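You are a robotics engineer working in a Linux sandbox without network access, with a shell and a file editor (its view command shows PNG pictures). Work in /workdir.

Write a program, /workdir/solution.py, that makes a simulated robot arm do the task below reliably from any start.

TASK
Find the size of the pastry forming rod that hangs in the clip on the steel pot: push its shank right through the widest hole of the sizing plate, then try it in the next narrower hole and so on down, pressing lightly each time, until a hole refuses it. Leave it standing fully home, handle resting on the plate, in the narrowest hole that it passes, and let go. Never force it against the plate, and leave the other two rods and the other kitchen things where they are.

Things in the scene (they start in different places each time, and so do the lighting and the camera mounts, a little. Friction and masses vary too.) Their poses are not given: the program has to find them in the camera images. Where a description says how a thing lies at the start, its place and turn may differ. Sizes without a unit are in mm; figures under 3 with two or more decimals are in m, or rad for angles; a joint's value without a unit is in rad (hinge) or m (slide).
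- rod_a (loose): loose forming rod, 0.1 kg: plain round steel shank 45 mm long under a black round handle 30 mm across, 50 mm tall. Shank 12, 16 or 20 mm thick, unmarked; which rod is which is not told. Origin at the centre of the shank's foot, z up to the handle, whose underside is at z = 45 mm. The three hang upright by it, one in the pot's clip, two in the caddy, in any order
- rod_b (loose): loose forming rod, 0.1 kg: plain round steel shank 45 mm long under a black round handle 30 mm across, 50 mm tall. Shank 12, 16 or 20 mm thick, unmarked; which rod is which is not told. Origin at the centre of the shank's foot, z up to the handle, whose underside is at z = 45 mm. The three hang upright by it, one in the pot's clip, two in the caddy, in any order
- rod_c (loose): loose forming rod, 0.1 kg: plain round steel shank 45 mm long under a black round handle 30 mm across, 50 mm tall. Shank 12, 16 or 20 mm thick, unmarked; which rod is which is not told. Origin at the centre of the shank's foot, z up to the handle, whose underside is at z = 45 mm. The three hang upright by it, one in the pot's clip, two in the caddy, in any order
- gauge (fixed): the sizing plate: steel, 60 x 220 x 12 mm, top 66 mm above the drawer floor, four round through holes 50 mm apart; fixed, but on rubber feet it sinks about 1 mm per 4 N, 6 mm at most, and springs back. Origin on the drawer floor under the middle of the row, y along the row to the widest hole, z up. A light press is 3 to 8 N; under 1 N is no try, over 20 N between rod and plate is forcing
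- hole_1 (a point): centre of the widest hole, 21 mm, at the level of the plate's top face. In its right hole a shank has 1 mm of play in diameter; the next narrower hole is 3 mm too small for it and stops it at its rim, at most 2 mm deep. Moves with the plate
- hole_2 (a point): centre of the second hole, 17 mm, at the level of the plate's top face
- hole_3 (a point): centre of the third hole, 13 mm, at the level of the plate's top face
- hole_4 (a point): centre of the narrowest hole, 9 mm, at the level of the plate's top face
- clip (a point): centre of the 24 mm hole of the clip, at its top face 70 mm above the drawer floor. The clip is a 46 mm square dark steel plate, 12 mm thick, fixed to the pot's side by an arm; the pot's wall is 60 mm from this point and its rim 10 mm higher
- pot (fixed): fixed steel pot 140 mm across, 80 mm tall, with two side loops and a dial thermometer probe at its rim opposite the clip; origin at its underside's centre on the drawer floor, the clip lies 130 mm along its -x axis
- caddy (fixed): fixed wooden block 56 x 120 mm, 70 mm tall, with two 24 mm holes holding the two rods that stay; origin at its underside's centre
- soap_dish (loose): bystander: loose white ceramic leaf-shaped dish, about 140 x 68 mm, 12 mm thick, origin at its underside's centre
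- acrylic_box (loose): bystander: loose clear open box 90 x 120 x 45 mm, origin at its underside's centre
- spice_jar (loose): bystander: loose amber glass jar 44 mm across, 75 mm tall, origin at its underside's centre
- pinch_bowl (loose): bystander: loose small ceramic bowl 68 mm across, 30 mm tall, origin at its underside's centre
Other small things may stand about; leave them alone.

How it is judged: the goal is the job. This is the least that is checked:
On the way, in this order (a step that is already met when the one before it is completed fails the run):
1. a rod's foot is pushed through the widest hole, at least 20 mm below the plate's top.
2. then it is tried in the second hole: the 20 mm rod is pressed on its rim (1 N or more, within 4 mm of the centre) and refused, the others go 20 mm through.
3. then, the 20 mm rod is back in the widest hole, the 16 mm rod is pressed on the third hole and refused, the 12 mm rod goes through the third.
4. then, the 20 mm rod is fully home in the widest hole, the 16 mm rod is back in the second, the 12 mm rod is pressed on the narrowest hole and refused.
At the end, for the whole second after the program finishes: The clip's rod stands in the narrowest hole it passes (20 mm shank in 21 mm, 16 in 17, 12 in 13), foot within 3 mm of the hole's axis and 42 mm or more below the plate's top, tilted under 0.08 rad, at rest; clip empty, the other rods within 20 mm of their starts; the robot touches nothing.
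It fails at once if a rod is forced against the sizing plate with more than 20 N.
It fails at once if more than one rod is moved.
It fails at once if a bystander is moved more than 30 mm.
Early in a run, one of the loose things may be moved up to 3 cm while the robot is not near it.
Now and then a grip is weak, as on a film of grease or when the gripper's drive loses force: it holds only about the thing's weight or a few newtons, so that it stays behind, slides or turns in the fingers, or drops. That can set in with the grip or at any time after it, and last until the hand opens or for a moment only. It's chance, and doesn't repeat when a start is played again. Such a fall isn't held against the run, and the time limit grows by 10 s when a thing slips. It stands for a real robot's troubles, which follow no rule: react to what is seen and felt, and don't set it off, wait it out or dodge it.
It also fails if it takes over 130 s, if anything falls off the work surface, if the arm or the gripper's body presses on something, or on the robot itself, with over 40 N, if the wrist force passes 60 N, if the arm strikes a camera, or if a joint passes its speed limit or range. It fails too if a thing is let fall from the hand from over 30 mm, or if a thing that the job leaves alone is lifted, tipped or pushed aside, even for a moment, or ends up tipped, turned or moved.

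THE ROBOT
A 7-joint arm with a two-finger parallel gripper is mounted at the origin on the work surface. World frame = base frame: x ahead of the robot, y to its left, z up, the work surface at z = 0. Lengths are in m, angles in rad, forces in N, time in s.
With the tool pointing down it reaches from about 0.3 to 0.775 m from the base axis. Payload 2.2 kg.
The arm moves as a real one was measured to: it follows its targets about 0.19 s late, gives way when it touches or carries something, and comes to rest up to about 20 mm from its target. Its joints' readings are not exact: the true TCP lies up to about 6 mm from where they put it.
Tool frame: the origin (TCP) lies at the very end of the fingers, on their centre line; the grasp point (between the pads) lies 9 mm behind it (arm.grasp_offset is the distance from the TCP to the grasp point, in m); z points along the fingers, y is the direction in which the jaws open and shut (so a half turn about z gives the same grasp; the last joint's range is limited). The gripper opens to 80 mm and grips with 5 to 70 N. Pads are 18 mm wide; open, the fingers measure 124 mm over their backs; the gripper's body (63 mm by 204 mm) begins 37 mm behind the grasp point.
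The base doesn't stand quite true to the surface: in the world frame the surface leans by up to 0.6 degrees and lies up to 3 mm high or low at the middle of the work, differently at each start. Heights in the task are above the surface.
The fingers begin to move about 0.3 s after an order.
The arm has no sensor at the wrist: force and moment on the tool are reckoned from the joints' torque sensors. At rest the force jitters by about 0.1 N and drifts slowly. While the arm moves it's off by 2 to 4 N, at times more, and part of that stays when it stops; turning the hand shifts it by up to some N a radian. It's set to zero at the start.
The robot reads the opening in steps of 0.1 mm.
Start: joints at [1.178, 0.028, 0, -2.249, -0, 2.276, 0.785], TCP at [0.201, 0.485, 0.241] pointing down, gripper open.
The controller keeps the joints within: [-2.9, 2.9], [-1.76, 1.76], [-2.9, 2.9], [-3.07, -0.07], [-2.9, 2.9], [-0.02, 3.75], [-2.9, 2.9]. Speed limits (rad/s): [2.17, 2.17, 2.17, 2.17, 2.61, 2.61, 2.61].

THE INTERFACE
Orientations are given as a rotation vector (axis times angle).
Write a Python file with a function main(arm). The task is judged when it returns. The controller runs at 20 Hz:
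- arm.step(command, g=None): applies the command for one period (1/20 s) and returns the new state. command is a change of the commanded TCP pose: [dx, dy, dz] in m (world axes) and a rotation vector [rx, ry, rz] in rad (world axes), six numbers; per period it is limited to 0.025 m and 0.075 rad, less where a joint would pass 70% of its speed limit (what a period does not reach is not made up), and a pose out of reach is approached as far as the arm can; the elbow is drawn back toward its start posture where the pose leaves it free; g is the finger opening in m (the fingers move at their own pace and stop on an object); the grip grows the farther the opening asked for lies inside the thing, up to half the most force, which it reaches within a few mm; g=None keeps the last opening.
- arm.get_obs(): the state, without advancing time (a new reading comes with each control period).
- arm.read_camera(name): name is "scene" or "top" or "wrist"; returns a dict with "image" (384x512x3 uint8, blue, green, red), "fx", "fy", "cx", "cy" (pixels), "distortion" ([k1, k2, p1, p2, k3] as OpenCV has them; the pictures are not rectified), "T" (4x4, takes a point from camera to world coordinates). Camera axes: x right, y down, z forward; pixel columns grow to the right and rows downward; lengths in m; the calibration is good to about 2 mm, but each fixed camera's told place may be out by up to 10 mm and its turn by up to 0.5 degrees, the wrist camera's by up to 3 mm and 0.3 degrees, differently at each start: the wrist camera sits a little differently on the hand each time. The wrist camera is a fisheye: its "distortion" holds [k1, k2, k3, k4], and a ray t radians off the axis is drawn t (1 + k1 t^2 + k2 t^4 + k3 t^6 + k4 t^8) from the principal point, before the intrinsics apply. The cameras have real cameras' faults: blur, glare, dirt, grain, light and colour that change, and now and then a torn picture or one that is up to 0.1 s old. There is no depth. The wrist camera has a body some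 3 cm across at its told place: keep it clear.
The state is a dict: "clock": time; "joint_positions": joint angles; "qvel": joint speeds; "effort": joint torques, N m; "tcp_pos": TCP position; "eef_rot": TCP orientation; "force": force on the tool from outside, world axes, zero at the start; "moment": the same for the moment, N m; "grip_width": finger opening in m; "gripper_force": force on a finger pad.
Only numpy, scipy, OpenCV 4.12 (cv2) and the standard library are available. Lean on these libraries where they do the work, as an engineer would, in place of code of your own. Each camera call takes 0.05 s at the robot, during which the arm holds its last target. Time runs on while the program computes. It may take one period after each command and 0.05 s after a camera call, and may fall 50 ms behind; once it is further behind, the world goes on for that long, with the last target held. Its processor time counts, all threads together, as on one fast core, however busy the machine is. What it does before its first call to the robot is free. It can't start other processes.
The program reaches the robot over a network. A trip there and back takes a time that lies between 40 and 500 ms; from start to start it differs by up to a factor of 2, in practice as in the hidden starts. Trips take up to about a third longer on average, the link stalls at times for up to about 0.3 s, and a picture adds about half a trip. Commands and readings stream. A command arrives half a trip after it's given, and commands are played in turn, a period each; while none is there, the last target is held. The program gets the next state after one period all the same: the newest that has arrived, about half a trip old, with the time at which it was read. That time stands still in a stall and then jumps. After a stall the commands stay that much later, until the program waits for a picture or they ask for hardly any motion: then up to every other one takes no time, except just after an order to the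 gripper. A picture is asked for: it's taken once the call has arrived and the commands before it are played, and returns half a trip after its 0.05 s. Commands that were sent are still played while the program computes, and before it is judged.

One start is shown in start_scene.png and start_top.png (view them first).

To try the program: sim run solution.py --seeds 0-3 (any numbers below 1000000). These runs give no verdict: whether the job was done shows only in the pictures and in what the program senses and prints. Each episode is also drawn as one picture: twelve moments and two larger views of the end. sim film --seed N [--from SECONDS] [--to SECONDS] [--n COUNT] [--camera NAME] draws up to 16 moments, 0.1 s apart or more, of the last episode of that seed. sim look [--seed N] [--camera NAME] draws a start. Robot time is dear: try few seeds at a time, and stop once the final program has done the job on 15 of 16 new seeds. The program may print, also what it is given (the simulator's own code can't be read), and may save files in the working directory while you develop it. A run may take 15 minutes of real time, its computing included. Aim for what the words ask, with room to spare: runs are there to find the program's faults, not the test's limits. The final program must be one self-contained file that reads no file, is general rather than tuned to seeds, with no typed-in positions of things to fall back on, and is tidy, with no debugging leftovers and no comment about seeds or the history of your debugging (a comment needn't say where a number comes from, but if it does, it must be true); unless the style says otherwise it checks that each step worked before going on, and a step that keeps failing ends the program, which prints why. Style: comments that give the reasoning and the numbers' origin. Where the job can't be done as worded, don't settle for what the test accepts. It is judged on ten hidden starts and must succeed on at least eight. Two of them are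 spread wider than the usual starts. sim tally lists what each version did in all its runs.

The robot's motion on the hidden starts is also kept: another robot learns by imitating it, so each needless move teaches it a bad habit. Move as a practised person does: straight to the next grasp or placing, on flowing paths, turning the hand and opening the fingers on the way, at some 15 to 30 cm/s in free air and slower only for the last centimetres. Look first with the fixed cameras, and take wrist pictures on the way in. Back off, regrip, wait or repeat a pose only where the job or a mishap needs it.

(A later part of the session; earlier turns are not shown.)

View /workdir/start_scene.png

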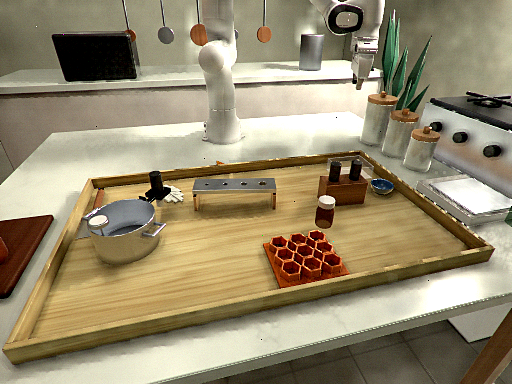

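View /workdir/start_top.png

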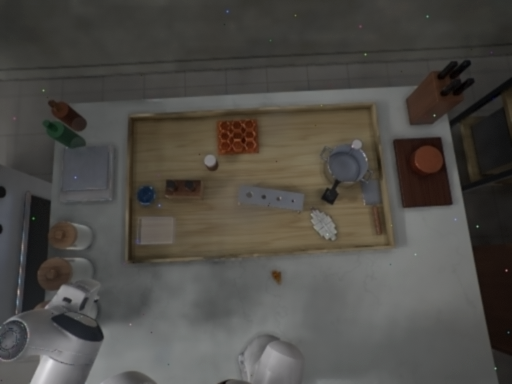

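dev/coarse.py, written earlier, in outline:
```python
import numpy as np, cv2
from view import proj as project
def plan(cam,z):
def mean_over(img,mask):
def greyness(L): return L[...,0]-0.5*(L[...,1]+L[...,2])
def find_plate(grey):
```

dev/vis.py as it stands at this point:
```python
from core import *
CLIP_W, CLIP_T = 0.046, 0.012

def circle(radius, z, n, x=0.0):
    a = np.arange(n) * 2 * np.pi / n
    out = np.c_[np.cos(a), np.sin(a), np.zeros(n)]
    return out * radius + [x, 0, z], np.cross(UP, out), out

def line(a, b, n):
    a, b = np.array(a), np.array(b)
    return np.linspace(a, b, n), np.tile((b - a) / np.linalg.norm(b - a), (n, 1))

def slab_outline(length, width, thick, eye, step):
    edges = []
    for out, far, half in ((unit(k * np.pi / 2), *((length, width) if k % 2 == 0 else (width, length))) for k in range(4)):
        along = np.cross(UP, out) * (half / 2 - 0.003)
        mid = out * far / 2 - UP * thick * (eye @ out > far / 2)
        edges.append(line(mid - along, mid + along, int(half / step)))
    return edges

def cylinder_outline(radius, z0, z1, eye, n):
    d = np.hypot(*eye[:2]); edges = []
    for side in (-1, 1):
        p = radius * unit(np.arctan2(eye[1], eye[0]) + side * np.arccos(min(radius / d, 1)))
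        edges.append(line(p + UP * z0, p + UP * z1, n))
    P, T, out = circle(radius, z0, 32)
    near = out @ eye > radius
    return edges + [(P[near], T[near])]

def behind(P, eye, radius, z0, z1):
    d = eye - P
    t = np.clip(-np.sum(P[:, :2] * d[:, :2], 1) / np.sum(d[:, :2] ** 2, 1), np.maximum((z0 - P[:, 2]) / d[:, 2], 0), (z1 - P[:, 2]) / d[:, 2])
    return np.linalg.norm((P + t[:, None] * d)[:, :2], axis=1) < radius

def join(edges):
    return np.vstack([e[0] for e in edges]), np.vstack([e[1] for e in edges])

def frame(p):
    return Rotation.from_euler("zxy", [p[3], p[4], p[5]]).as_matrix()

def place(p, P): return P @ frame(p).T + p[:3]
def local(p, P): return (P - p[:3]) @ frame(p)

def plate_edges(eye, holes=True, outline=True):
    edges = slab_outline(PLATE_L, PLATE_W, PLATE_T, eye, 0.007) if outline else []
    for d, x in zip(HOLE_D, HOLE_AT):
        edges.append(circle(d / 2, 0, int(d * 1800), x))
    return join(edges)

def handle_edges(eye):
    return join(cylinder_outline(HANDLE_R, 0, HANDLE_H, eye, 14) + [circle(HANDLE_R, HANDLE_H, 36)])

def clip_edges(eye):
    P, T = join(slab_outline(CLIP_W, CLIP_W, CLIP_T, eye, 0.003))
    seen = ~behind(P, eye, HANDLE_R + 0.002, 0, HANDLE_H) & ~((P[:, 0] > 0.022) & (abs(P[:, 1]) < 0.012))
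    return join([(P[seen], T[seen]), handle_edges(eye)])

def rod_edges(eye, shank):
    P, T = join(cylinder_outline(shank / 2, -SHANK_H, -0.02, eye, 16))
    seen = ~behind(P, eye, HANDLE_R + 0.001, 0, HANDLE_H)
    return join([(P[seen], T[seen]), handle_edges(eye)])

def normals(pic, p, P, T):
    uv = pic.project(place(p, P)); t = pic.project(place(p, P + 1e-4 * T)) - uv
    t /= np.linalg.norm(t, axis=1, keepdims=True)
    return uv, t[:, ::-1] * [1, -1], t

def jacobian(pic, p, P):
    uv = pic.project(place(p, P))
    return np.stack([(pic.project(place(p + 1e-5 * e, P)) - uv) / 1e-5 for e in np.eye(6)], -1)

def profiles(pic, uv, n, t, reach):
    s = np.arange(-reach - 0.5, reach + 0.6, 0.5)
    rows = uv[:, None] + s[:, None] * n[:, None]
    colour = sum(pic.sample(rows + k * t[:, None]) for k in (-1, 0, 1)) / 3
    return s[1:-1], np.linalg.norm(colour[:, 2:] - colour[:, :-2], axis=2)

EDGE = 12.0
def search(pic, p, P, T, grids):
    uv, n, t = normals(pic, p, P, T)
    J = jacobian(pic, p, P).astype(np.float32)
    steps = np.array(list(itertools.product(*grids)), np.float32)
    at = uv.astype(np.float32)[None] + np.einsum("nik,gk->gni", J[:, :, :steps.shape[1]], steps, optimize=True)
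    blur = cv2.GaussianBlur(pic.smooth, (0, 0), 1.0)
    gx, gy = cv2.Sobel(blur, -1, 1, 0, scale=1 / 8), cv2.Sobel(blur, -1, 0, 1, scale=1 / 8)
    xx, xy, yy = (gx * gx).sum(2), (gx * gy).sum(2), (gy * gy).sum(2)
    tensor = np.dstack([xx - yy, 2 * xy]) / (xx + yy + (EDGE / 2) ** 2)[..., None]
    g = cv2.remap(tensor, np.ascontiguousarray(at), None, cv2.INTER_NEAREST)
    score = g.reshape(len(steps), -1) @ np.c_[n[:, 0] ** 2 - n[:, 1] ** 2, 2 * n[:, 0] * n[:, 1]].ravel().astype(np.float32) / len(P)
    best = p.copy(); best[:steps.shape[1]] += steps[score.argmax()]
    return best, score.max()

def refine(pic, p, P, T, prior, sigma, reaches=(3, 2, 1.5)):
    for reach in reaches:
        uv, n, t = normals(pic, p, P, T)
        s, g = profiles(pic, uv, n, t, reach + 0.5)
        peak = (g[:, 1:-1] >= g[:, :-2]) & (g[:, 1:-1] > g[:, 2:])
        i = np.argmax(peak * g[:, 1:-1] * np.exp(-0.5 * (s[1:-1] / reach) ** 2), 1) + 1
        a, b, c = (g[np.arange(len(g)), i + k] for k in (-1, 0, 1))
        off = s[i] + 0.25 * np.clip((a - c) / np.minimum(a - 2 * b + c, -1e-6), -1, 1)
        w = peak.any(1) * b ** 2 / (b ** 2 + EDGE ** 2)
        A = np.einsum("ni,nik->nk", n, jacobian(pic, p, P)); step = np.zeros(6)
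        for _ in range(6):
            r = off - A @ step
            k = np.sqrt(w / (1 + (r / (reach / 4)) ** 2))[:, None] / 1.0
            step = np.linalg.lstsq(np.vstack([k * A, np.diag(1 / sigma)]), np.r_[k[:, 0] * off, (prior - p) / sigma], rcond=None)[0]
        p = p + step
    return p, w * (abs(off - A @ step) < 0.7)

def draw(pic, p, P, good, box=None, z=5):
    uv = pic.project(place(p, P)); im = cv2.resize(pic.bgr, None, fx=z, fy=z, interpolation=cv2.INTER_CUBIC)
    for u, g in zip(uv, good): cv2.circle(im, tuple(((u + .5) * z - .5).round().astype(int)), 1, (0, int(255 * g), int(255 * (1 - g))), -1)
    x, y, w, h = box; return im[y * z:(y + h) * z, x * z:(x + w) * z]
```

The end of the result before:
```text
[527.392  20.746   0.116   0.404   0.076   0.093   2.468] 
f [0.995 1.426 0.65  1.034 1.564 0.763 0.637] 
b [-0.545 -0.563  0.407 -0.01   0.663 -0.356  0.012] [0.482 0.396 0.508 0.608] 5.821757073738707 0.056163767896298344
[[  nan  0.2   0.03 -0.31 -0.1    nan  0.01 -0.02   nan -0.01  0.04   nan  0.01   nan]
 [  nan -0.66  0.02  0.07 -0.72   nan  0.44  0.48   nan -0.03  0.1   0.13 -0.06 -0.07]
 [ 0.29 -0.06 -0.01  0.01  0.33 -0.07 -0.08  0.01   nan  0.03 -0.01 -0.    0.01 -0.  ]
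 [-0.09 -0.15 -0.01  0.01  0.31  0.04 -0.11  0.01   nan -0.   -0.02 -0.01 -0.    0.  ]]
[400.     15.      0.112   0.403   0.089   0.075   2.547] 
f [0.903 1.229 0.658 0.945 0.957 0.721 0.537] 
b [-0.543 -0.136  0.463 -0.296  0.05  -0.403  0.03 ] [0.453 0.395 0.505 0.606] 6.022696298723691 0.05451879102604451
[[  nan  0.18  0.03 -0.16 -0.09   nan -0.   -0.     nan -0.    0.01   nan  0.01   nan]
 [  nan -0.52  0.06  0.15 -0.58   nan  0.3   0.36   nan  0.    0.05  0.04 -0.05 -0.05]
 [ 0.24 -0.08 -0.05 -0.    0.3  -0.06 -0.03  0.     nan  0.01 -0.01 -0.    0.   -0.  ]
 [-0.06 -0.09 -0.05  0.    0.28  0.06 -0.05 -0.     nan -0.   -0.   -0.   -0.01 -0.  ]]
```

```bash
cd /workdir; cat > dev/t2.py <<'E'
import pickle,time
from vis import *
import coarse as C
np.set_printoptions(precision=4,suppress=True,linewidth=170)
for n in (0,1):
    d=pickle.load(open(f'data/s{n}.pkl','rb'));M=np.linalg.inv(tool_pose(d['obs']))@d['wrist'][0]['T'];print(M[:3,3],Rotation.from_matrix(M[:3,:3]).as_rotvec())
r=lambda a,s:np.arange(-a,a+s/2,s)
for n in range(24):
    d=pickle.load(open(f'data/s{n}.pkl','rb'));c=d['top'][0];pic=Picture(c,False)
    b=C.find_plate(C.greyness(C.plan(c,.075)));out=[]
    for flip in(0,np.pi):
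        p0=np.array([b[1],b[2],.075,b[3]+flip,0,0]);P,T=plate_edges(local(p0,pic.eye))
        p,g=refine(pic,p0,P,T,p0,np.array([.01,.01,1e-4,.1,1e-4,1e-4]),(2,1.5));out.append(g.mean())
        if not flip:pp=p
    e=[]
    for x in HOLE_AT:
        ring=lambda R:pic.sample(pic.project(place(pp,circle(R,0,16,x)[0]))[None])[0]
        e.append(np.linalg.norm(np.r_[ring(.005),ring(.008)]-np.median(ring(.018),0),axis=1).mean())
    print(n,pp[[0,1,3]],np.round(out,3),np.round(e,1),round((e[0]+e[1]/3)/(e[3]+e[2]/3),2))
E
python3 dev/t2.py
```

```text
[ 0.0721 -0.0009 -0.0922] [-0.2666 -0.2654  1.5539]
[ 0.0721 -0.0009 -0.0922] [-0.2666 -0.2655  1.5539]
0 [0.4865 0.1374 1.1688] [0.381 0.282] [69.5 57.  15.1  6.4] 7.73
1 [0.4532 0.1269 1.9256] [0.516 0.327] [28.3 23.  12.4 14. ] 1.98
2 [ 0.5422 -0.0631  1.235 ] [0.513 0.397] [53.4 35.6 20.5  5.2] 5.43
3 [0.5727 0.0687 1.6395] [0.49  0.341] [60.6 49.5 12.3 22. ] 2.95
4 [0.6164 0.0893 1.2328] [0.378 0.284] [37.2 30.2  5.6 13. ] 3.19
5 [0.502  0.1232 1.3843] [0.519 0.385] [91.8 30.9 31.1 17.4] 3.68
6 [0.43   0.0066 1.4726] [0.61  0.339] [64.3 58.6 25.8 17.4] 3.23
7 [0.5053 0.1741 1.334 ] [0.39 0.26] [57.1 59.9 33.5  6.2] 4.42
8 [0.4716 0.0647 1.794 ] [0.56  0.349] [81.8 69.5 40.6 12.6] 4.02
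9 [ 0.599  -0.0531  1.7901] [0.646 0.43 ] [54.8 21.5 17.7  8.8] 4.2
10 [ 0.4896 -0.0448  1.2918] [0.394 0.322] [71.3 64.2 34.7  6.8] 5.04
11 [0.5513 0.0514 1.2223] [0.574 0.405] [130.4  76.9  32.5  20.8] 4.94
12 [ 0.5854 -0.0069  1.3101] [0.575 0.414] [61.3 21.6  9.9 13.3] 4.12
13 [ 0.6212 -0.0182  1.3737] [0.638 0.449] [86.9 42.9 25.5  5.2] 7.36
14 [ 0.6107 -0.011   1.8717] [0.735 0.392] [70.4 34.9 27.2  8.4] 4.71
15 [0.5509 0.0073 1.2147] [0.739 0.403] [156.   71.9  40.9  15.4] 6.21
16 [ 0.5375 -0.0093  1.4534] [0.582 0.437] [45.7 21.9 15.5 12.6] 2.98
17 [ 0.4475 -0.0772  1.4528] [0.54  0.412] [86.7 51.6 33.5 15. ] 3.97
18 [ 0.517  -0.0122  1.2365] [0.716 0.462] [102.1  66.7  31.8  18.8] 4.24
19 [0.5077 0.0598 1.2202] [0.511 0.316] [69.2 42.  23.3  8.4] 5.14
20 [0.4415 0.0494 1.5884] [0.496 0.337] [90.2 61.3 42.3  8.9] 4.8
21 [0.5569 0.1863 1.2256] [0.549 0.345] [94.5 71.2 40.3 18. ] 3.76
22 [ 0.524  -0.0043  1.6817] [0.505 0.252] [33.6 31.5 32.2 14.4] 1.76
23 [ 0.4815 -0.0112  1.2546] [0.639 0.331] [84.9 73.8 39.4 14.3] 4.0
```

```bash
cd /workdir; cat > solution.py <<'E'
"""Size the forming rod from the pot's clip in the holes of the sizing plate."""
import itertools
from collections import deque

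import cv2
import numpy as np
from scipy.spatial.transform import Rotation

DT = 0.05
UP = np.array([0.0, 0.0, 1.0])

HOLE_D = (0.021, 0.017, 0.013, 0.009)
HOLE_AT = (0.075, 0.025, -0.025, -0.075)
SHANK_D = (0.020, 0.016, 0.012)
PLATE_L, PLATE_W, PLATE_T = 0.220, 0.060, 0.012
HANDLE_R, HANDLE_H, SHANK_H = 0.015, 0.050, 0.045
CLIP_W, CLIP_T, CLIP_TO_POT = 0.046, 0.012, 0.130
PLATE_Z, CLIP_Z = 0.074, 0.078
FOOT = np.array([0.0, 0.0, -SHANK_H])


class Failure(Exception):
    pass


# ------------------------------------------------------------------ geometry

def unit(angle):
    return np.array([np.cos(angle), np.sin(angle), 0.0])


def matrix(p):
    T = np.eye(4)
    T[:3, :3] = Rotation.from_euler("xyz", [p[4], p[5], p[3]]).as_matrix()
    T[:3, 3] = p[:3]
    return T


def vector(T):
    roll, pitch, yaw = Rotation.from_matrix(T[:3, :3]).as_euler("xyz")
    return np.r_[T[:3, 3], yaw, roll, pitch]


def place(T, points):
    return points @ T[:3, :3].T + T[:3, 3]


def local(T, points):
    return (points - T[:3, 3]) @ T[:3, :3]


def twist(A, B):
    turn = Rotation.from_matrix(B[:3, :3] @ A[:3, :3].T)
    return np.r_[B[:3, 3] - A[:3, 3], turn.as_rotvec()]


def span(half, step):
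    return np.arange(-half, half + step / 2, step)


# ------------------------------------------------------------------ outlines

def join(edges):
    return np.vstack([e[0] for e in edges]), np.vstack([e[1] for e in edges])


def only(edges, keep):
    return edges[0][keep], edges[1][keep]


def line(a, b, n):
    return np.linspace(a, b, n), np.tile((b - a) / np.linalg.norm(b - a), (n, 1))


def circle(radius, centre, n):
    out = np.array([unit(a) for a in np.arange(n) * 2 * np.pi / n])
    return centre + radius * out, np.cross(UP, out)


def slab(length, width, thickness, eye, step):
    edges = []
    for k in range(4):
        out = unit(k * np.pi / 2)
        across, side = (width, length) if k % 2 else (length, width)
        middle = out * across / 2 - UP * thickness * (eye @ out > across / 2)
        along = np.cross(UP, out) * (side / 2 - 0.003)
        edges.append(line(middle - along, middle + along, int(side / step)))
    return join(edges)


def cylinder(radius, bottom, top, eye, n):
    bearing = np.arctan2(eye[1], eye[0])
    half = np.arccos(radius / max(np.hypot(eye[0], eye[1]), radius))
    sides = [radius * unit(bearing + s * half) for s in (-1, 1)]
    rim = circle(radius, UP * bottom, 32)
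    return join([line(p + UP * bottom, p + UP * top, n) for p in sides]
                + [only(rim, rim[0][:, :2] @ eye[:2] > radius ** 2)])


def hidden(points, eye, radius, bottom, top):
    ray = eye - points
    nearest = -np.sum(points[:, :2] * ray[:, :2], 1) / np.sum(ray[:, :2] ** 2, 1)
    t = np.clip(nearest, np.maximum((bottom - points[:, 2]) / ray[:, 2], 0),
                (top - points[:, 2]) / ray[:, 2])
    return np.linalg.norm((points + t[:, None] * ray)[:, :2], axis=1) < radius


def hole_edges(eye):
    return join([circle(d / 2, np.array([x, 0, 0]), int(d * 2200))
                 for d, x in zip(HOLE_D, HOLE_AT)])


def plate_edges(eye):
    return join([slab(PLATE_L, PLATE_W, PLATE_T, eye, 0.007), hole_edges(eye)])


def handle_edges(eye):
    return join([cylinder(HANDLE_R, 0, HANDLE_H, eye, 14), circle(HANDLE_R, UP * HANDLE_H, 36)])


def clip_edges(eye):
    square = slab(CLIP_W, CLIP_W, CLIP_T, eye, 0.003)
    points = square[0]
    on_arm = (points[:, 0] > 0.022) & (abs(points[:, 1]) < 0.012)
    covered = hidden(points, eye, HANDLE_R + 0.002, 0, HANDLE_H)
    return join([only(square, ~on_arm & ~covered), handle_edges(eye)])


def shank_edges(eye, diameter):
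    edges = cylinder(diameter / 2, -SHANK_H, -0.02, eye, 16)
    return only(edges, ~hidden(edges[0], eye, HANDLE_R + 0.001, 0, HANDLE_H))


def rod_edges(diameter):
    return lambda eye: join([shank_edges(eye, diameter), handle_edges(eye)])


# ------------------------------------------------------------------ pictures

EDGE = 10.0
HAND_ROW = 304


class Picture:
    def __init__(self, shot, fisheye):
        self.T = shot["T"]
        self.focal = np.array([shot["fx"], shot["fy"]])
        self.centre = np.array([shot["cx"], shot["cy"]])
        self.k = np.asarray(shot["distortion"])
        self.fisheye = fisheye
        self.image = cv2.GaussianBlur(shot["image"].astype(np.float32), (0, 0), 0.7)
        self.rod = None
        self._directions = None

    def project(self, points):
        p = local(self.T, points)
        r = np.hypot(p[..., 0], p[..., 1]) + 1e-12
        if self.fisheye:
            t, terms = np.arctan2(r, p[..., 2]), self.k[::-1]
        else:
            t, terms = r / np.maximum(p[..., 2], 1e-3), self.k[[4, 1, 0]]
        scale = t * np.polyval([*terms, 1], t * t) / r
        return p[..., :2] * scale[..., None] * self.focal + self.centre

    def sample(self, pixels):
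        return cv2.remap(self.image, pixels.astype(np.float32), None, cv2.INTER_CUBIC,
                         borderMode=cv2.BORDER_REPLICATE)

    def directions(self):
        if self._directions is None:
            blurred = cv2.GaussianBlur(self.image, (0, 0), 1.0)
            gx, gy = (cv2.Sobel(blurred, -1, *d, scale=1 / 8) for d in ((1, 0), (0, 1)))
            xx, xy, yy = (cv2.transform(g, np.ones((1, 3))) for g in (gx * gx, gx * gy, gy * gy))
            strength = xx + yy + (EDGE / 2) ** 2
            self._directions = np.dstack([(xx - yy) / strength, 2 * xy / strength])
        return self._directions

    def outline(self, model, p, base):
        T = base @ matrix(p)
        points, tangents = model(local(T, self.T[:3, 3]))
        pixels = self.project(place(T, points))
        keep = np.all((pixels > 4) & (pixels < (507, HAND_ROW if self.fisheye else 379)), axis=1)
        if self.rod is not None:
            at, eye = local(self.rod, place(T, points)), local(self.rod, self.T[:3, 3])
            keep &= ~hidden(at, eye, HANDLE_R + 0.002, 0, HANDLE_H)
            keep &= ~hidden(at, eye, self.shank / 2 + 0.002, -SHANK_H, 0)
        points, tangents, pixels = points[keep], tangents[keep], pixels[keep]
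        along = self.project(place(T, points + 1e-4 * tangents)) - pixels
        along /= np.linalg.norm(along, axis=1, keepdims=True)
        shifted = np.array([place(base @ matrix(p + 1e-5 * e), points) for e in np.eye(6)])
        return pixels, along, np.moveaxis(self.project(shifted) - pixels, 0, -1) / 1e-5

    def search(self, model, p, grids, base=np.eye(4)):
        pixels, along, jacobian = self.outline(model, p, base)
        if len(pixels) < 10:
            return p, 0.0
        steps = np.array(list(itertools.product(*grids)), np.float32)
        moves = steps @ jacobian.reshape(-1, 6).T[:len(grids)].astype(np.float32)
        at = moves.reshape(len(steps), -1, 2) + pixels.astype(np.float32)
        found = cv2.remap(self.directions(), at, None, cv2.INTER_NEAREST)
        wanted = np.c_[along[:, 1] ** 2 - along[:, 0] ** 2, -2 * along[:, 0] * along[:, 1]]
        score = found.reshape(len(steps), -1) @ wanted.ravel().astype(np.float32) / len(pixels)
        return p + np.r_[steps[score.argmax()], np.zeros(6 - len(grids))], score.max()

    def fit(self, model, p, prior, sigma, base=np.eye(4), reaches=(3, 2, 1.5, 1.5)):
        sigma = np.array(sigma)
        for reach in reaches:
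            pixels, along, jacobian = self.outline(model, p, base)
            if len(pixels) < 10:
                return p, 0.0
            normal = along[:, ::-1] * (1, -1)
            s = span(reach + 1, 0.5)
            across = pixels[:, None] + s[:, None] * normal[:, None]
            colour = sum(self.sample(across + k * along[:, None]) for k in (-1, 0, 1)) / 3
            slope = np.linalg.norm(colour[:, 2:] - colour[:, :-2], axis=2)
            before, here, after = slope[:, :-2], slope[:, 1:-1], slope[:, 2:]
            peak = (here >= before) & (here > after)
            i = np.argmax(peak * here * np.exp(-0.5 * (s[2:-2] / reach) ** 2), axis=1)
            a, b, c = (v[np.arange(len(i)), i] for v in (before, here, after))
            offset = s[2:-2][i] + 0.25 * np.clip((a - c) / np.minimum(a - 2 * b + c, -1e-6), -1, 1)
            weight = peak.any(axis=1) * b ** 2 / (b ** 2 + EDGE ** 2)
            A = np.einsum("ni,nik->nk", normal, jacobian)
            step = np.zeros(6)
            for _ in range(6):
                w = weight / (1 + ((offset - A @ step) / (reach / 3)) ** 2)
                step = np.linalg.solve(A.T @ (w[:, None] * A) + np.diag(sigma ** -2.0),
                                       A.T @ (w * offset) + (prior - p) / sigma ** 2)
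            p = p + step
        return p, np.mean(weight * (abs(offset - A @ step) < 0.8))


# ------------------------------------------------------------------ first look

CELL = 0.004
MAP_X, MAP_Y = np.meshgrid(np.arange(0.20, 0.88, CELL), np.arange(-0.56, 0.56, CELL), indexing="ij")
MAP_R = np.hypot(MAP_X, MAP_Y)


def plan_view(picture, z):
    points = np.dstack([MAP_X, MAP_Y, np.full_like(MAP_X, z)])
    return np.log(np.maximum(picture.sample(picture.project(points)), 0) + 8)


def best_cell(score, allowed):
    i = np.unravel_index(np.where(allowed, score, -np.inf).argmax(), score.shape)
    return np.array([MAP_X[i], MAP_Y[i]]), score[i]


def find_plate(grey):
    rows, size = grey.shape
    found = []
    for degrees in range(-90, 90, 6):
        M = cv2.getRotationMatrix2D((size / 2, rows / 2), degrees, 1)
        M[1, 2] += (size - rows) / 2
        turned = cv2.warpAffine(grey, M, (size, size), borderMode=cv2.BORDER_REPLICATE)
        half, side, tip, end = (cv2.blur(turned, box) for box in ((27, 13), (27, 3), (5, 13), (3, 13)))

        def at(means, u, v):
            return means[30 + v:size - 30 + v, 30 + u:size - 30 + u]

        steps = [at(half, u, 0) - at(side, u, v) for u in (-13, 13) for v in (-10, 10)]
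        steps += [at(tip, 24 * s, 0) - at(end, 30 * s, 0) for s in (-1, 1)]
        M[:, 2] -= 30
        score = cv2.warpAffine(np.mean(steps, 0) + np.min(steps, 0), M, (size, rows),
                               flags=cv2.WARP_INVERSE_MAP)
        found.append((*best_cell(score, (MAP_R > 0.3) & (MAP_R < 0.78)), np.radians(90 - degrees)))
    return max(found, key=lambda f: f[1])


def find_clip(grey, light):
    u, v = np.meshgrid(span(0.1, CELL), span(0.1, CELL), indexing="ij")
    r, bearing = np.hypot(u, v), np.arctan2(v, u)

    def contrast(image, plus, minus):
        return cv2.filter2D(image, -1, plus / plus.sum() - minus / minus.sum(),
                            borderType=cv2.BORDER_REPLICATE)

    sectors = [np.cos(bearing - k * np.pi / 3) > 0.85 for k in range(6)]
    rims = [contrast(grey, s & (abs(r - 0.053) < 0.013), s & (abs(r - 0.088) < 0.012)) for s in sectors]
    pot, pot_score = best_cell(np.sort(rims, axis=0)[:4].mean(axis=0), MAP_R > 0.3)
    dark = contrast(light, abs(r - 0.043) < 0.007, r < 0.024)
    ring = abs(np.hypot(MAP_X - pot[0], MAP_Y - pot[1]) - CLIP_TO_POT) < 0.02
    clip, clip_score = best_cell(dark, ring)
    return clip, np.arctan2(*(pot - clip)[::-1]), min(pot_score, clip_score)


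def survey(picture):
    view = plan_view(picture, PLATE_Z)
    grey = view[..., 0] - (view[..., 1] + view[..., 2]) / 2
    centre, plate_score, yaw = find_plate(grey)
    clip, clip_yaw, clip_score = find_clip(grey, view.mean(axis=2))
    if min(plate_score, clip_score) < 0.08:
        return None
    guesses = [np.r_[centre, PLATE_Z, yaw + flip, 0, 0] for flip in (0, np.pi)]
    fits = [picture.fit(plate_edges, p, p, (0.01, 0.01, 1e-4, 0.1, 1e-4, 1e-4), reaches=(2, 1.5))
            for p in guesses]
    return max(fits, key=lambda f: f[1])[0], np.r_[clip, CLIP_Z, clip_yaw, 0, 0]


# ------------------------------------------------------------------ the arm

LINKS = ((0, 0.333, 0), (0, 0, -1), (0, 0.316, 1), (0.0825, 0, 1), (-0.0825, 0.384, -1),
         (0, 0, 1), (0.088, 0, 1))
FLIP = np.diag([1.0, -1.0, -1.0, 1.0])
HAND = matrix([0, 0, 0.2192, -np.pi / 4, 0, 0]) @ FLIP
START_JOINTS = np.array([1.178, 0.028, 0, -2.249, 0, 2.276, 0.785])
JOINT_SPRING = np.array([40.0, 30, 50, 25, 35, 25, 10])
FLANGE_SPRING = np.array([400.0, 400, 400, 15, 15, 15])
FLANGE_ABOVE_TCP = 0.112
FRICTION = np.array([0.92, 1.2, 0.75, 0.93, 0.75, 0.7, 0.52])
TORQUE_BIAS = np.array([-0.5, -0.14, 0.45, -0.3, 0.0, -0.4, 0.0])
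HAND_SAG, ROD_WEIGHT = 2.5, 1.0
ELBOW_PULL = 0.041
REVERSAL = np.array([3, 3, 3, 4, 8, 8, 10]) * 1e-4


def kinematics(q):
    T, frames = np.eye(4), []
    for (a, d, s), ct, st in zip(LINKS, np.cos(q), np.sin(q)):
        c = 1 - abs(s)
        T = T @ np.array([[ct, -st, 0, a], [st * c, ct * c, -s, -s * d],
                          [st * s, ct * s, c, c * d], [0, 0, 0, 1]])
        frames.append(T)
    T, frames = T @ HAND, np.array(frames)
    axes = frames[:, :3, 2]
    return T, np.vstack([np.cross(axes, T[:3, 3] - frames[:, :3, 3]).T, axes.T])


class Drive:
    def __init__(self):
        self.target = START_JOINTS.copy()
        self.joints = START_JOINTS.copy()
        self.slip = np.zeros(7)
        self.load = HAND_SAG

    def command(self, goal):
        T, J = kinematics(self.joints)
        inverse = np.linalg.pinv(J)
        needed = inverse @ twist(T, goal)
        elbow = np.eye(7)[2] - inverse @ J[:, 2]
        drift = -ELBOW_PULL * self.target[2] * elbow
        elbow /= np.linalg.norm(elbow)
        F = np.vstack([J[:3] + np.cross(J[3:].T, FLANGE_ABOVE_TCP * T[:3, 2]).T, J[3:]])
        give = np.linalg.inv(np.diag(JOINT_SPRING) + F.T @ (FLANGE_SPRING[:, None] * F))

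        def outcome(swing):
            step = needed + np.multiply.outer(swing, elbow)
            slip = np.clip(self.slip + step / REVERSAL, -1, 1)
            return self.joints + step, slip, (FRICTION * slip + TORQUE_BIAS + self.load * J[2]) @ give

        swings = elbow @ drift + np.r_[-0.03, span(0.006, 5e-5), 0.03]
        joints, _, lead = outcome(swings)
        miss = np.maximum.accumulate((joints + lead - self.target - drift) @ elbow)
        self.joints, self.slip, lead = outcome(np.interp(0, miss, swings))
        self.joints += inverse @ twist(kinematics(self.joints)[0], goal)

        wanted = kinematics(self.joints + lead)[0]
        change = twist(kinematics(self.target)[0], wanted)
        self.target = self.target + drift
        for _ in range(3):
            T, J = kinematics(self.target)
            self.target += np.linalg.pinv(J) @ twist(T, wanted)
        return change


WORK_POINT = np.array([0.0, 0.0, -0.069])
LAG_STEPS = (7, 16)


class Robot:
    def __init__(self, arm):
        self.arm = arm
        self.obs = arm.get_obs()
        self.drive = Drive()
        self.pose = vector(kinematics(START_JOINTS)[0])
        self.goal = self.pose.copy()
        self.moves = []
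        self.error = np.zeros(3)
        self.trim = np.zeros(3)
        self.sent = deque(maxlen=LAG_STEPS[1])
        self.opening = None
        self.watch = None

    @property
    def hand(self):
        T = np.eye(4)
        T[:3, :3] = Rotation.from_rotvec(self.obs["eef_rot"]).as_matrix()
        T[:3, 3] = self.obs["tcp_pos"]
        return T @ FLIP

    def plan(self, change, seconds, after=0.0):
        change = np.r_[change, np.zeros(6 - len(change))]
        t = (np.arange(max(round(seconds / DT), 1)) + 0.5) * DT
        ramp = np.minimum(np.minimum(t, t[::-1]) / min(seconds / 2, 0.6), 1)
        speed = np.sin(ramp * np.pi / 2) ** 2
        shares = np.r_[np.zeros(round(after / DT)), speed / speed.sum()]
        self.moves.append(deque(np.outer(shares, change)))
        self.goal = self.goal + change

    def cancel(self):
        self.moves = []
        self.goal = self.pose.copy()

    def tick(self):
        self.pose = self.pose + sum(m.popleft() for m in self.moves)
        self.moves = [m for m in self.moves if m]
        wanted = matrix(self.pose)
        wanted[:3, 3] -= self.error
        self.obs = self.arm.step(self.drive.command(wanted), self.opening)
        self.sent.appendleft(place(wanted, WORK_POINT))
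        if self.trim.any() and len(self.sent) == self.sent.maxlen:
            news = place(self.hand, WORK_POINT) - np.array(self.sent)[LAG_STEPS[0]:] - self.error
            self.error += 0.25 * self.trim * news[np.linalg.norm(news, axis=1).argmin()]
        if self.watch:
            self.watch()

    def run(self, hold=0.0):
        while self.moves:
            self.tick()
        for _ in range(round(hold / DT)):
            self.tick()

    def look(self):
        self.trim = np.zeros(3)
        self.run(hold=0.2)
        picture = Picture(self.arm.read_camera("wrist"), fisheye=True)
        self.obs = self.arm.get_obs()
        self.sent.extendleft([self.sent[0]] * self.sent.maxlen)
        news = place(self.hand, WORK_POINT) - self.sent[0] - self.error
        self.error += news
        self.pose[:3] += news
        self.goal = self.pose.copy()
        return picture


# ------------------------------------------------------------------ the job

GRIP_HEIGHT = 0.024
OPEN, SHUT = 0.060, 0.020
TRAVEL_SPEED = 0.28
HOVER = 0.007
THROUGH = 0.030
PRESS = 0.011


def travel_time(distance):
    return distance / TRAVEL_SPEED + 0.6


class Job:
    def __init__(self, arm):
        self.arm = arm
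        self.robot = Robot(arm)
        self.plate = self.clip = None
        self.grip = None
        self.shank = None

    def say(self, text):
        print(f"{self.robot.obs['clock']:5.1f} s  {text}")

    def hole(self, index):
        return place(matrix(self.plate), np.array([HOLE_AT[index], 0, 0]))

    def foot(self):
        return place(self.robot.hand @ matrix(self.grip), FOOT)

    def foot_goal(self):
        hand = self.robot.hand
        return place(matrix(self.robot.goal), WORK_POINT) + self.foot() - place(hand, WORK_POINT)

    def hand_yaw(self):
        across = self.plate[3] + np.pi / 2
        outward = np.arctan2(self.plate[1], self.plate[0])
        return outward + (across - outward + np.pi / 2) % np.pi - np.pi / 2

    def first_look(self):
        for _ in range(3):
            found = survey(Picture(self.arm.read_camera("top"), fisheye=False))
            if found:
                self.plate, self.clip = found
                return
        raise Failure("the top camera does not show the plate and the pot's clip")

    def find_rod_in_clip(self):
        robot = self.robot
        way = self.clip[:3] + UP * (HANDLE_H + 0.035) - robot.goal[:3]
        seconds = travel_time(np.linalg.norm(way))
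        robot.opening = OPEN
        robot.plan([way[0], way[1], 0, self.hand_yaw() - robot.goal[3]], seconds)
        robot.plan(UP * way[2], 1.4, after=max(seconds - 1.4, 0))
        for _ in range(3):
            picture = robot.look()
            p, score = picture.search(clip_edges, self.clip, [span(0.03, 0.002), span(0.03, 0.002),
                                                              span(0.006, 0.006), span(0.24, 0.12)])
            p, quality = picture.fit(clip_edges, p, self.clip, (1, 1, 0.005, 1, 0.003, 0.003))
            rod, rod_quality = picture.fit(handle_edges, p, p, (0.004, 0.004, 3e-4, 1e-4, 0.003, 0.003))
            self.say(f"clip {p.round(4)} {score:.2f} {quality:.2f} rod {(rod-p)[:3].round(4)} {rod_quality:.2f}")
            if quality > 0.25:
                self.plate[:2] += p[:2] - self.clip[:2]
                self.clip = p
                return rod
        raise Failure("the wrist camera does not show the rod in the clip")

    def grasp(self, rod):
        robot = self.robot
        way = rod[:3] + UP * GRIP_HEIGHT - robot.goal[:3]
        robot.plan(way[:2], 0.6)
        robot.plan(UP * way[2], 1.0, after=0.1)
        robot.run()
        robot.opening = SHUT
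        for _ in range(40):
            robot.tick()
            if robot.obs["gripper_force"] > 3 or robot.obs["grip_width"] < SHUT + 0.002:
                break
        self.grip = vector(np.linalg.inv(robot.hand) @ matrix(np.r_[rod[:3], robot.pose[3], 0, 0]))
        self.grip[3] = 0
        robot.drive.load = HAND_SAG + ROD_WEIGHT
        self.say(f"grip {self.grip.round(4)} {robot.obs['grip_width']}")

    def see_rod(self, picture):
        hand = self.robot.hand
        picture.rod = None
        if self.shank is None:
            p, _ = picture.search(handle_edges, self.grip, [span(0.003, 0.001), span(0.006, 0.001),
                                                            span(0.002, 0.002)], hand)
            fits = [picture.fit(rod_edges(d), p, self.grip, (0.002, 0.01, 0.001, 1e-4, 0.005, 0.005), hand)[0]
                    for d in SHANK_D]
            scores = [picture.fit(lambda eye: shank_edges(eye, d), f, f, (3e-4, 3e-4, 1e-4, 1e-4, 1e-4, 1e-4), hand, (1.5,))[1]
                      for d, f in zip(SHANK_D, fits)]
            self.shank, self.grip = SHANK_D[np.argmax(scores)], fits[np.argmax(scores)]
            self.say(f"shank {self.shank} {np.round(scores, 2)} grip {self.grip.round(4)}")
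        else:
            p, quality = picture.fit(rod_edges(self.shank), self.grip, self.grip, (0.002, 0.002, 0.002, 1e-4, 0.005, 0.01), hand)
            self.say(f"   rod {((place(matrix(p), FOOT) - place(matrix(self.grip), FOOT)) * 1e3).round(1)} {quality:.2f}")
        picture.rod, picture.shank = hand @ matrix(self.grip), self.shank

    def see_plate(self, picture, wide):
        p = self.plate
        if wide:
            p, score = picture.search(plate_edges, p, [span(0.026, 0.002), span(0.026, 0.002),
                                                       span(0.006, 0.004), span(0.03, 0.03)])
        p, _ = picture.fit(plate_edges, p, self.plate, (1, 1, 0.01, 1, 0.005, 0.005), reaches=(4, 3, 2))
        p, quality = picture.fit(hole_edges, p, p, (0.003, 0.003, 0.003, 0.03, 0.001, 0.005))
        self.say(f"   plate {p.round(4)} {quality:.2f}")
        self.plate = p

    def carry_to_plate(self):
        robot = self.robot
        view = self.plate[:3] + UP * 0.045 - 0.04 * unit(robot.goal[3]) + 0.02 * unit(self.plate[3])
        way = view - self.foot_goal()
        seconds = travel_time(np.linalg.norm(way[:2]))
        robot.plan(UP * 0.105, 1.2)
        robot.plan(way[:2], seconds, after=0.7)
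        robot.plan(UP * (way[2] - 0.105), 0.7, after=max(seconds, 1.0))
        picture = robot.look()
        self.see_rod(picture)
        self.see_plate(picture, wide=True)

    def hover_over(self, index):
        robot = self.robot
        way = self.hole(index) + UP * HOVER - self.foot_goal()
        rise = max(self.plate[2] + 0.022 - self.foot_goal()[2], 0)
        lift = 0.0
        if rise:
            lift = 0.5 + 7 * rise
            robot.plan(UP * rise, lift)
        seconds = travel_time(np.linalg.norm(way[:2]))
        robot.plan(way[:2], seconds, after=0.7 * lift)
        robot.plan(UP * (way[2] - rise), 0.8, after=0.7 * lift + seconds - 0.5)
        picture = robot.look()
        self.see_rod(picture)
        self.see_plate(picture, wide=False)

    def try_hole(self, index, depth):
        robot = self.robot
        hole = self.hole(index)
        way = hole + UP * 0.002 - self.foot_goal()
        self.say(f"   correction {(way * 1e3).round(1)}")
        robot.trim = np.array([1.0, 1.0, 0.0])
        robot.plan(way[:2], 0.4)
        robot.plan(UP * way[2], 0.7)
        robot.run()
        for _ in range(50):
            if np.linalg.norm((self.foot() - hole)[:2]) < 0.0003:
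                break
            robot.tick()
        robot.trim = np.zeros(3)
        rest = robot.obs["force"][2]
        speed, still, track, landed = 0.0, 0, deque(maxlen=8), None
        while True:
            reached, asked = hole[2] - self.foot()[2], hole[2] - self.foot_goal()[2]
            if landed is None and reached > -0.0005:
                landed = local(robot.hand, self.foot()) - local(robot.hand, hole)
                self.say(f"   landed {(landed * 1e3).round(2)}")
            track.append(reached)
            inside = reached > 0.005
            limit = min(depth, reached + 0.028 if inside else PRESS)
            speed = max(min(speed + 0.2 * DT, 0.05 if inside else 0.022, (limit - asked) / (3 * DT)), 0)
            robot.plan(-UP * speed * DT, DT)
            robot.tick()
            still = still + 1 if speed < 0.003 else 0
            if inside and reached > 0.021 and depth < SHANK_H:
                break
            if still > 10 and np.ptp(track) < 0.0006:
                break
        self.say(f"hole {index + 1}: depth {reached * 1e3:.1f} force {robot.obs['force'][2] - rest:.1f}")
        return reached > 0.02

    def run(self):
        self.first_look()
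        self.grasp(self.find_rod_in_clip())
        self.carry_to_plate()
        for index in range(4):
            self.hover_over(index)
            if not self.try_hole(index, THROUGH):
                break
        if index == 0:
            raise Failure("blocked")
        self.hover_over(index - 1)
        if not self.try_hole(index - 1, SHANK_H + 0.005):
            raise Failure("blocked")
        self.see_rod(self.robot.look())
        self.robot.opening = OPEN
        self.robot.run(hold=0.6)
        self.robot.plan(UP * 0.07, 1.0)
        self.robot.look()


def main(arm):
    try:
        Job(arm).run()
    except Failure as reason:
        print(f"Stopped: {reason}")
E
cat > dev/wrap.py <<'E'
import pickle,sys,time,os,traceback,numpy as np
sys.path.insert(0,'/workdir')
import solution as S
np.set_printoptions(suppress=True,linewidth=170)
class Spy:
    def __init__(s,arm): s.a=arm;s.log=[];s.pics=[];s.grasp_offset=arm.grasp_offset;s.job=None
    def get_obs(s): return s.a.get_obs()
    def step(s,c,g=None):
        o=s.a.step(c,g);r=s.job.robot;s.log.append(dict(o,c=np.array(c),g=g,x=r.pose.copy(),err=r.error.copy()));return o
    def read_camera(s,n):
        c=s.a.read_camera(n);j=s.job;cp=lambda v:None if v is None else np.copy(v)
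        s.pics.append(dict(c,name=n,obs=s.a.get_obs(),i=len(s.log),plate=cp(j.plate),clip=cp(j.clip),grip=cp(j.grip),shank=j.shank));return c
def main(arm):
    spy=Spy(arm);job=spy.job=S.Job(spy)
    try: job.run()
    except S.Failure as e: print('Stopped:',e)
    except Exception: print(traceback.format_exc())
    finally:
        t='%d'%(time.time()*1000%1e8);print('LOG',t)
        pickle.dump((spy.log,spy.pics),open('/workdir/data/run_%s.pkl'%t,'wb'))
E
cat > dev/go.sh <<'E'
#!/bin/bash
# usage: go.sh seeds [program]
cd /workdir; sim run ${2:-dev/wrap.py} --seeds $1 > data/last.txt 2>&1; cat data/last.txt >> data/all.txt
awk '/^seed [0-9]+:/{s=$2;sub(":","",s)} /LOG/{system("mv data/run_"$2".pkl data/r"s".pkl")}' data/last.txt; grep -v LOG data/last.txt
E
chmod +x dev/go.sh; dev/go.sh 1-3
```

```text
seed 1: ran (42.33 s, 0.23 s of it while the program computed)
  peaks (forces smoothed over 0.04 s; joint_speed as a share of its limit): {'wrist_N': 3.09, 'joint_speed': 0.36}
  printed:
      4.7 s  clip [ 0.5517 -0.2717  0.0749 -0.0736 -0.0013  0.0007] 0.69 0.66 rod [0.0003 0.0002 0.    ] 0.64
      6.9 s  grip [ 0.0005 -0.0004 -0.0238  0.     -0.0023  0.0026] 0.029298
     10.4 s  shank 0.012 [0.03 0.29 0.6 ] grip [ 0.0005  0.0034 -0.0233  0.     -0.0057  0.0004]
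     10.4 s     plate [ 0.4641  0.1142  0.0751  1.9338 -0.0004 -0.0021] 0.75
     12.4 s     rod [-0.  -2.5  1.4] 0.50
     12.4 s     plate [ 0.464   0.1155  0.0755  1.9444 -0.0014  0.0013] 0.83
     12.4 s     correction [ 0.9  1.7 -2.9]
     14.8 s     landed [ 0.21 -0.09 -1.9 ]
     16.0 s  hole 1: depth 22.6 force 1.5
     18.4 s     rod [-0.  -1.9  1.2] 0.48
     18.4 s     plate [ 0.4635  0.115   0.0753  1.942  -0.0033  0.0065] 0.81
     18.4 s     correction [-1.5  2.1 -7. ]
     22.3 s     landed [0.43 0.14 0.38]
     23.6 s  hole 2: depth 22.4 force 0.9
     26.1 s     rod [-0.  -2.1  1.2] 0.43
     26.1 s     plate [ 0.4624  0.1142  0.0737  1.9318 -0.0046  0.0087] 0.83
     26.1 s     correction [-1.8  2.7 -6.4]
     29.2 s     landed [-0.38  0.09 -0.16]
     29.7 s  hole 3: depth 3.3 force 5.0
     32.2 s     rod [ 0.1 -1.9  1.4] 0.47
     32.2 s     plate [ 0.4635  0.115   0.0753  1.943  -0.006   0.0077] 0.77
     32.2 s     correction [ 2.5 -1.8 -3.4]
     35.4 s     landed [-0.17  0.26  0.33]
     37.8 s  hole 2: depth 48.5 force 1.7
     38.5 s     rod [ 0.5 -1.7  1.2] 0.35
seed 2: ran (36.76 s, 0.12 s of it while the program computed)
  peaks (forces smoothed over 0.04 s; joint_speed as a share of its limit): {'wrist_N': 3.61, 'joint_speed': 0.36}
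  printed:
      4.7 s  clip [ 0.4995 -0.2554  0.074  -0.2855 -0.0009  0.0002] 0.71 0.72 rod [ 0.0001  0.0002 -0.    ] 0.69
      7.1 s  grip [-0.002  -0.0002 -0.0242  0.     -0.0016  0.0013] 0.029412
     10.2 s  shank 0.012 [0.11 0.1  0.89] grip [-0.0029 -0.0011 -0.0242  0.     -0.0043 -0.0003]
     10.2 s     plate [ 0.5367 -0.0663  0.074   1.248   0.0011  0.0028] 0.88
     12.2 s     rod [-0.1  0.9  0.2] 0.51
     12.2 s     plate [ 0.5366 -0.066   0.073   1.2519  0.0014  0.0036] 0.78
     12.2 s     correction [ 3.3  3.  -3.2]
     16.1 s     landed [-0.59 -0.26 -2.45]
     17.3 s  hole 1: depth 22.7 force 2.0
     20.0 s     rod [0.4 0.1 0.2] 0.60
     20.0 s     plate [ 0.5366 -0.0661  0.0733  1.2477  0.0014  0.004 ] 0.89
     20.0 s     correction [ 0.7  2.6 -8. ]
     22.8 s     landed [0.71 0.11 0.44]
     24.0 s  hole 2: depth 21.6 force 1.2
     26.7 s     rod [0.4 0.2 0.2] 0.55
     26.7 s     plate [ 0.5362 -0.0664  0.0729  1.2472  0.0011  0.004 ] 0.85
     26.7 s     correction [-0.1  2.9 -4.9]
     29.5 s     landed [-0.11  0.05 -0.17]
     30.0 s  hole 3: depth 2.8 force 5.1
     32.6 s     rod [0.5 0.1 0.3] 0.59
     32.6 s     plate [ 0.5367 -0.0658  0.0734  1.2472  0.0016  0.0044] 0.88
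     32.6 s     correction [ 1.3 -2.7 -4.1]
     34.4 s     landed [ 1.5  -3.16  0.35]
     35.0 s  hole 2: depth 2.7 force 5.0
    Stopped: blocked
seed 3: ran (17.92 s, 0.19 s of it while the program computed)
  peaks (forces smoothed over 0.04 s; joint_speed as a share of its limit): {'wrist_N': 3.01, 'joint_speed': 0.32}
  printed:
      4.6 s  clip [ 0.5691 -0.1691  0.0758  0.0426 -0.0006 -0.0004] 0.65 0.68 rod [-0.0001  0.0006 -0.    ] 0.66
      6.8 s  grip [ 0.0007 -0.     -0.0236  0.     -0.002   0.0016] 0.029298
      9.9 s  shank 0.02 [0.66 0.28 0.01] grip [ 0.0006 -0.0005 -0.0236  0.     -0.0028  0.0016]
      9.9 s     plate [ 0.5768  0.0717  0.0743  1.6411 -0.0008  0.0045] 0.93
     12.0 s     rod [0.8 0.5 0.5] 0.58
     12.0 s     plate [ 0.5772  0.0722  0.0739  1.6442 -0.001   0.007 ] 0.82
     12.0 s     correction [ 2.6  4.4 -3.4]
     15.8 s     landed [-0.56 -0.21  0.49]
     16.3 s  hole 1: depth 1.5 force 5.6
    Stopped: blocked
seed 1 drawn, picture: /workdir/pics/film_33_1.png
seed 2 drawn, picture: /workdir/pics/film_33_2.png
seed 3 drawn, picture: /workdir/pics/film_33_3.png
3 run
```

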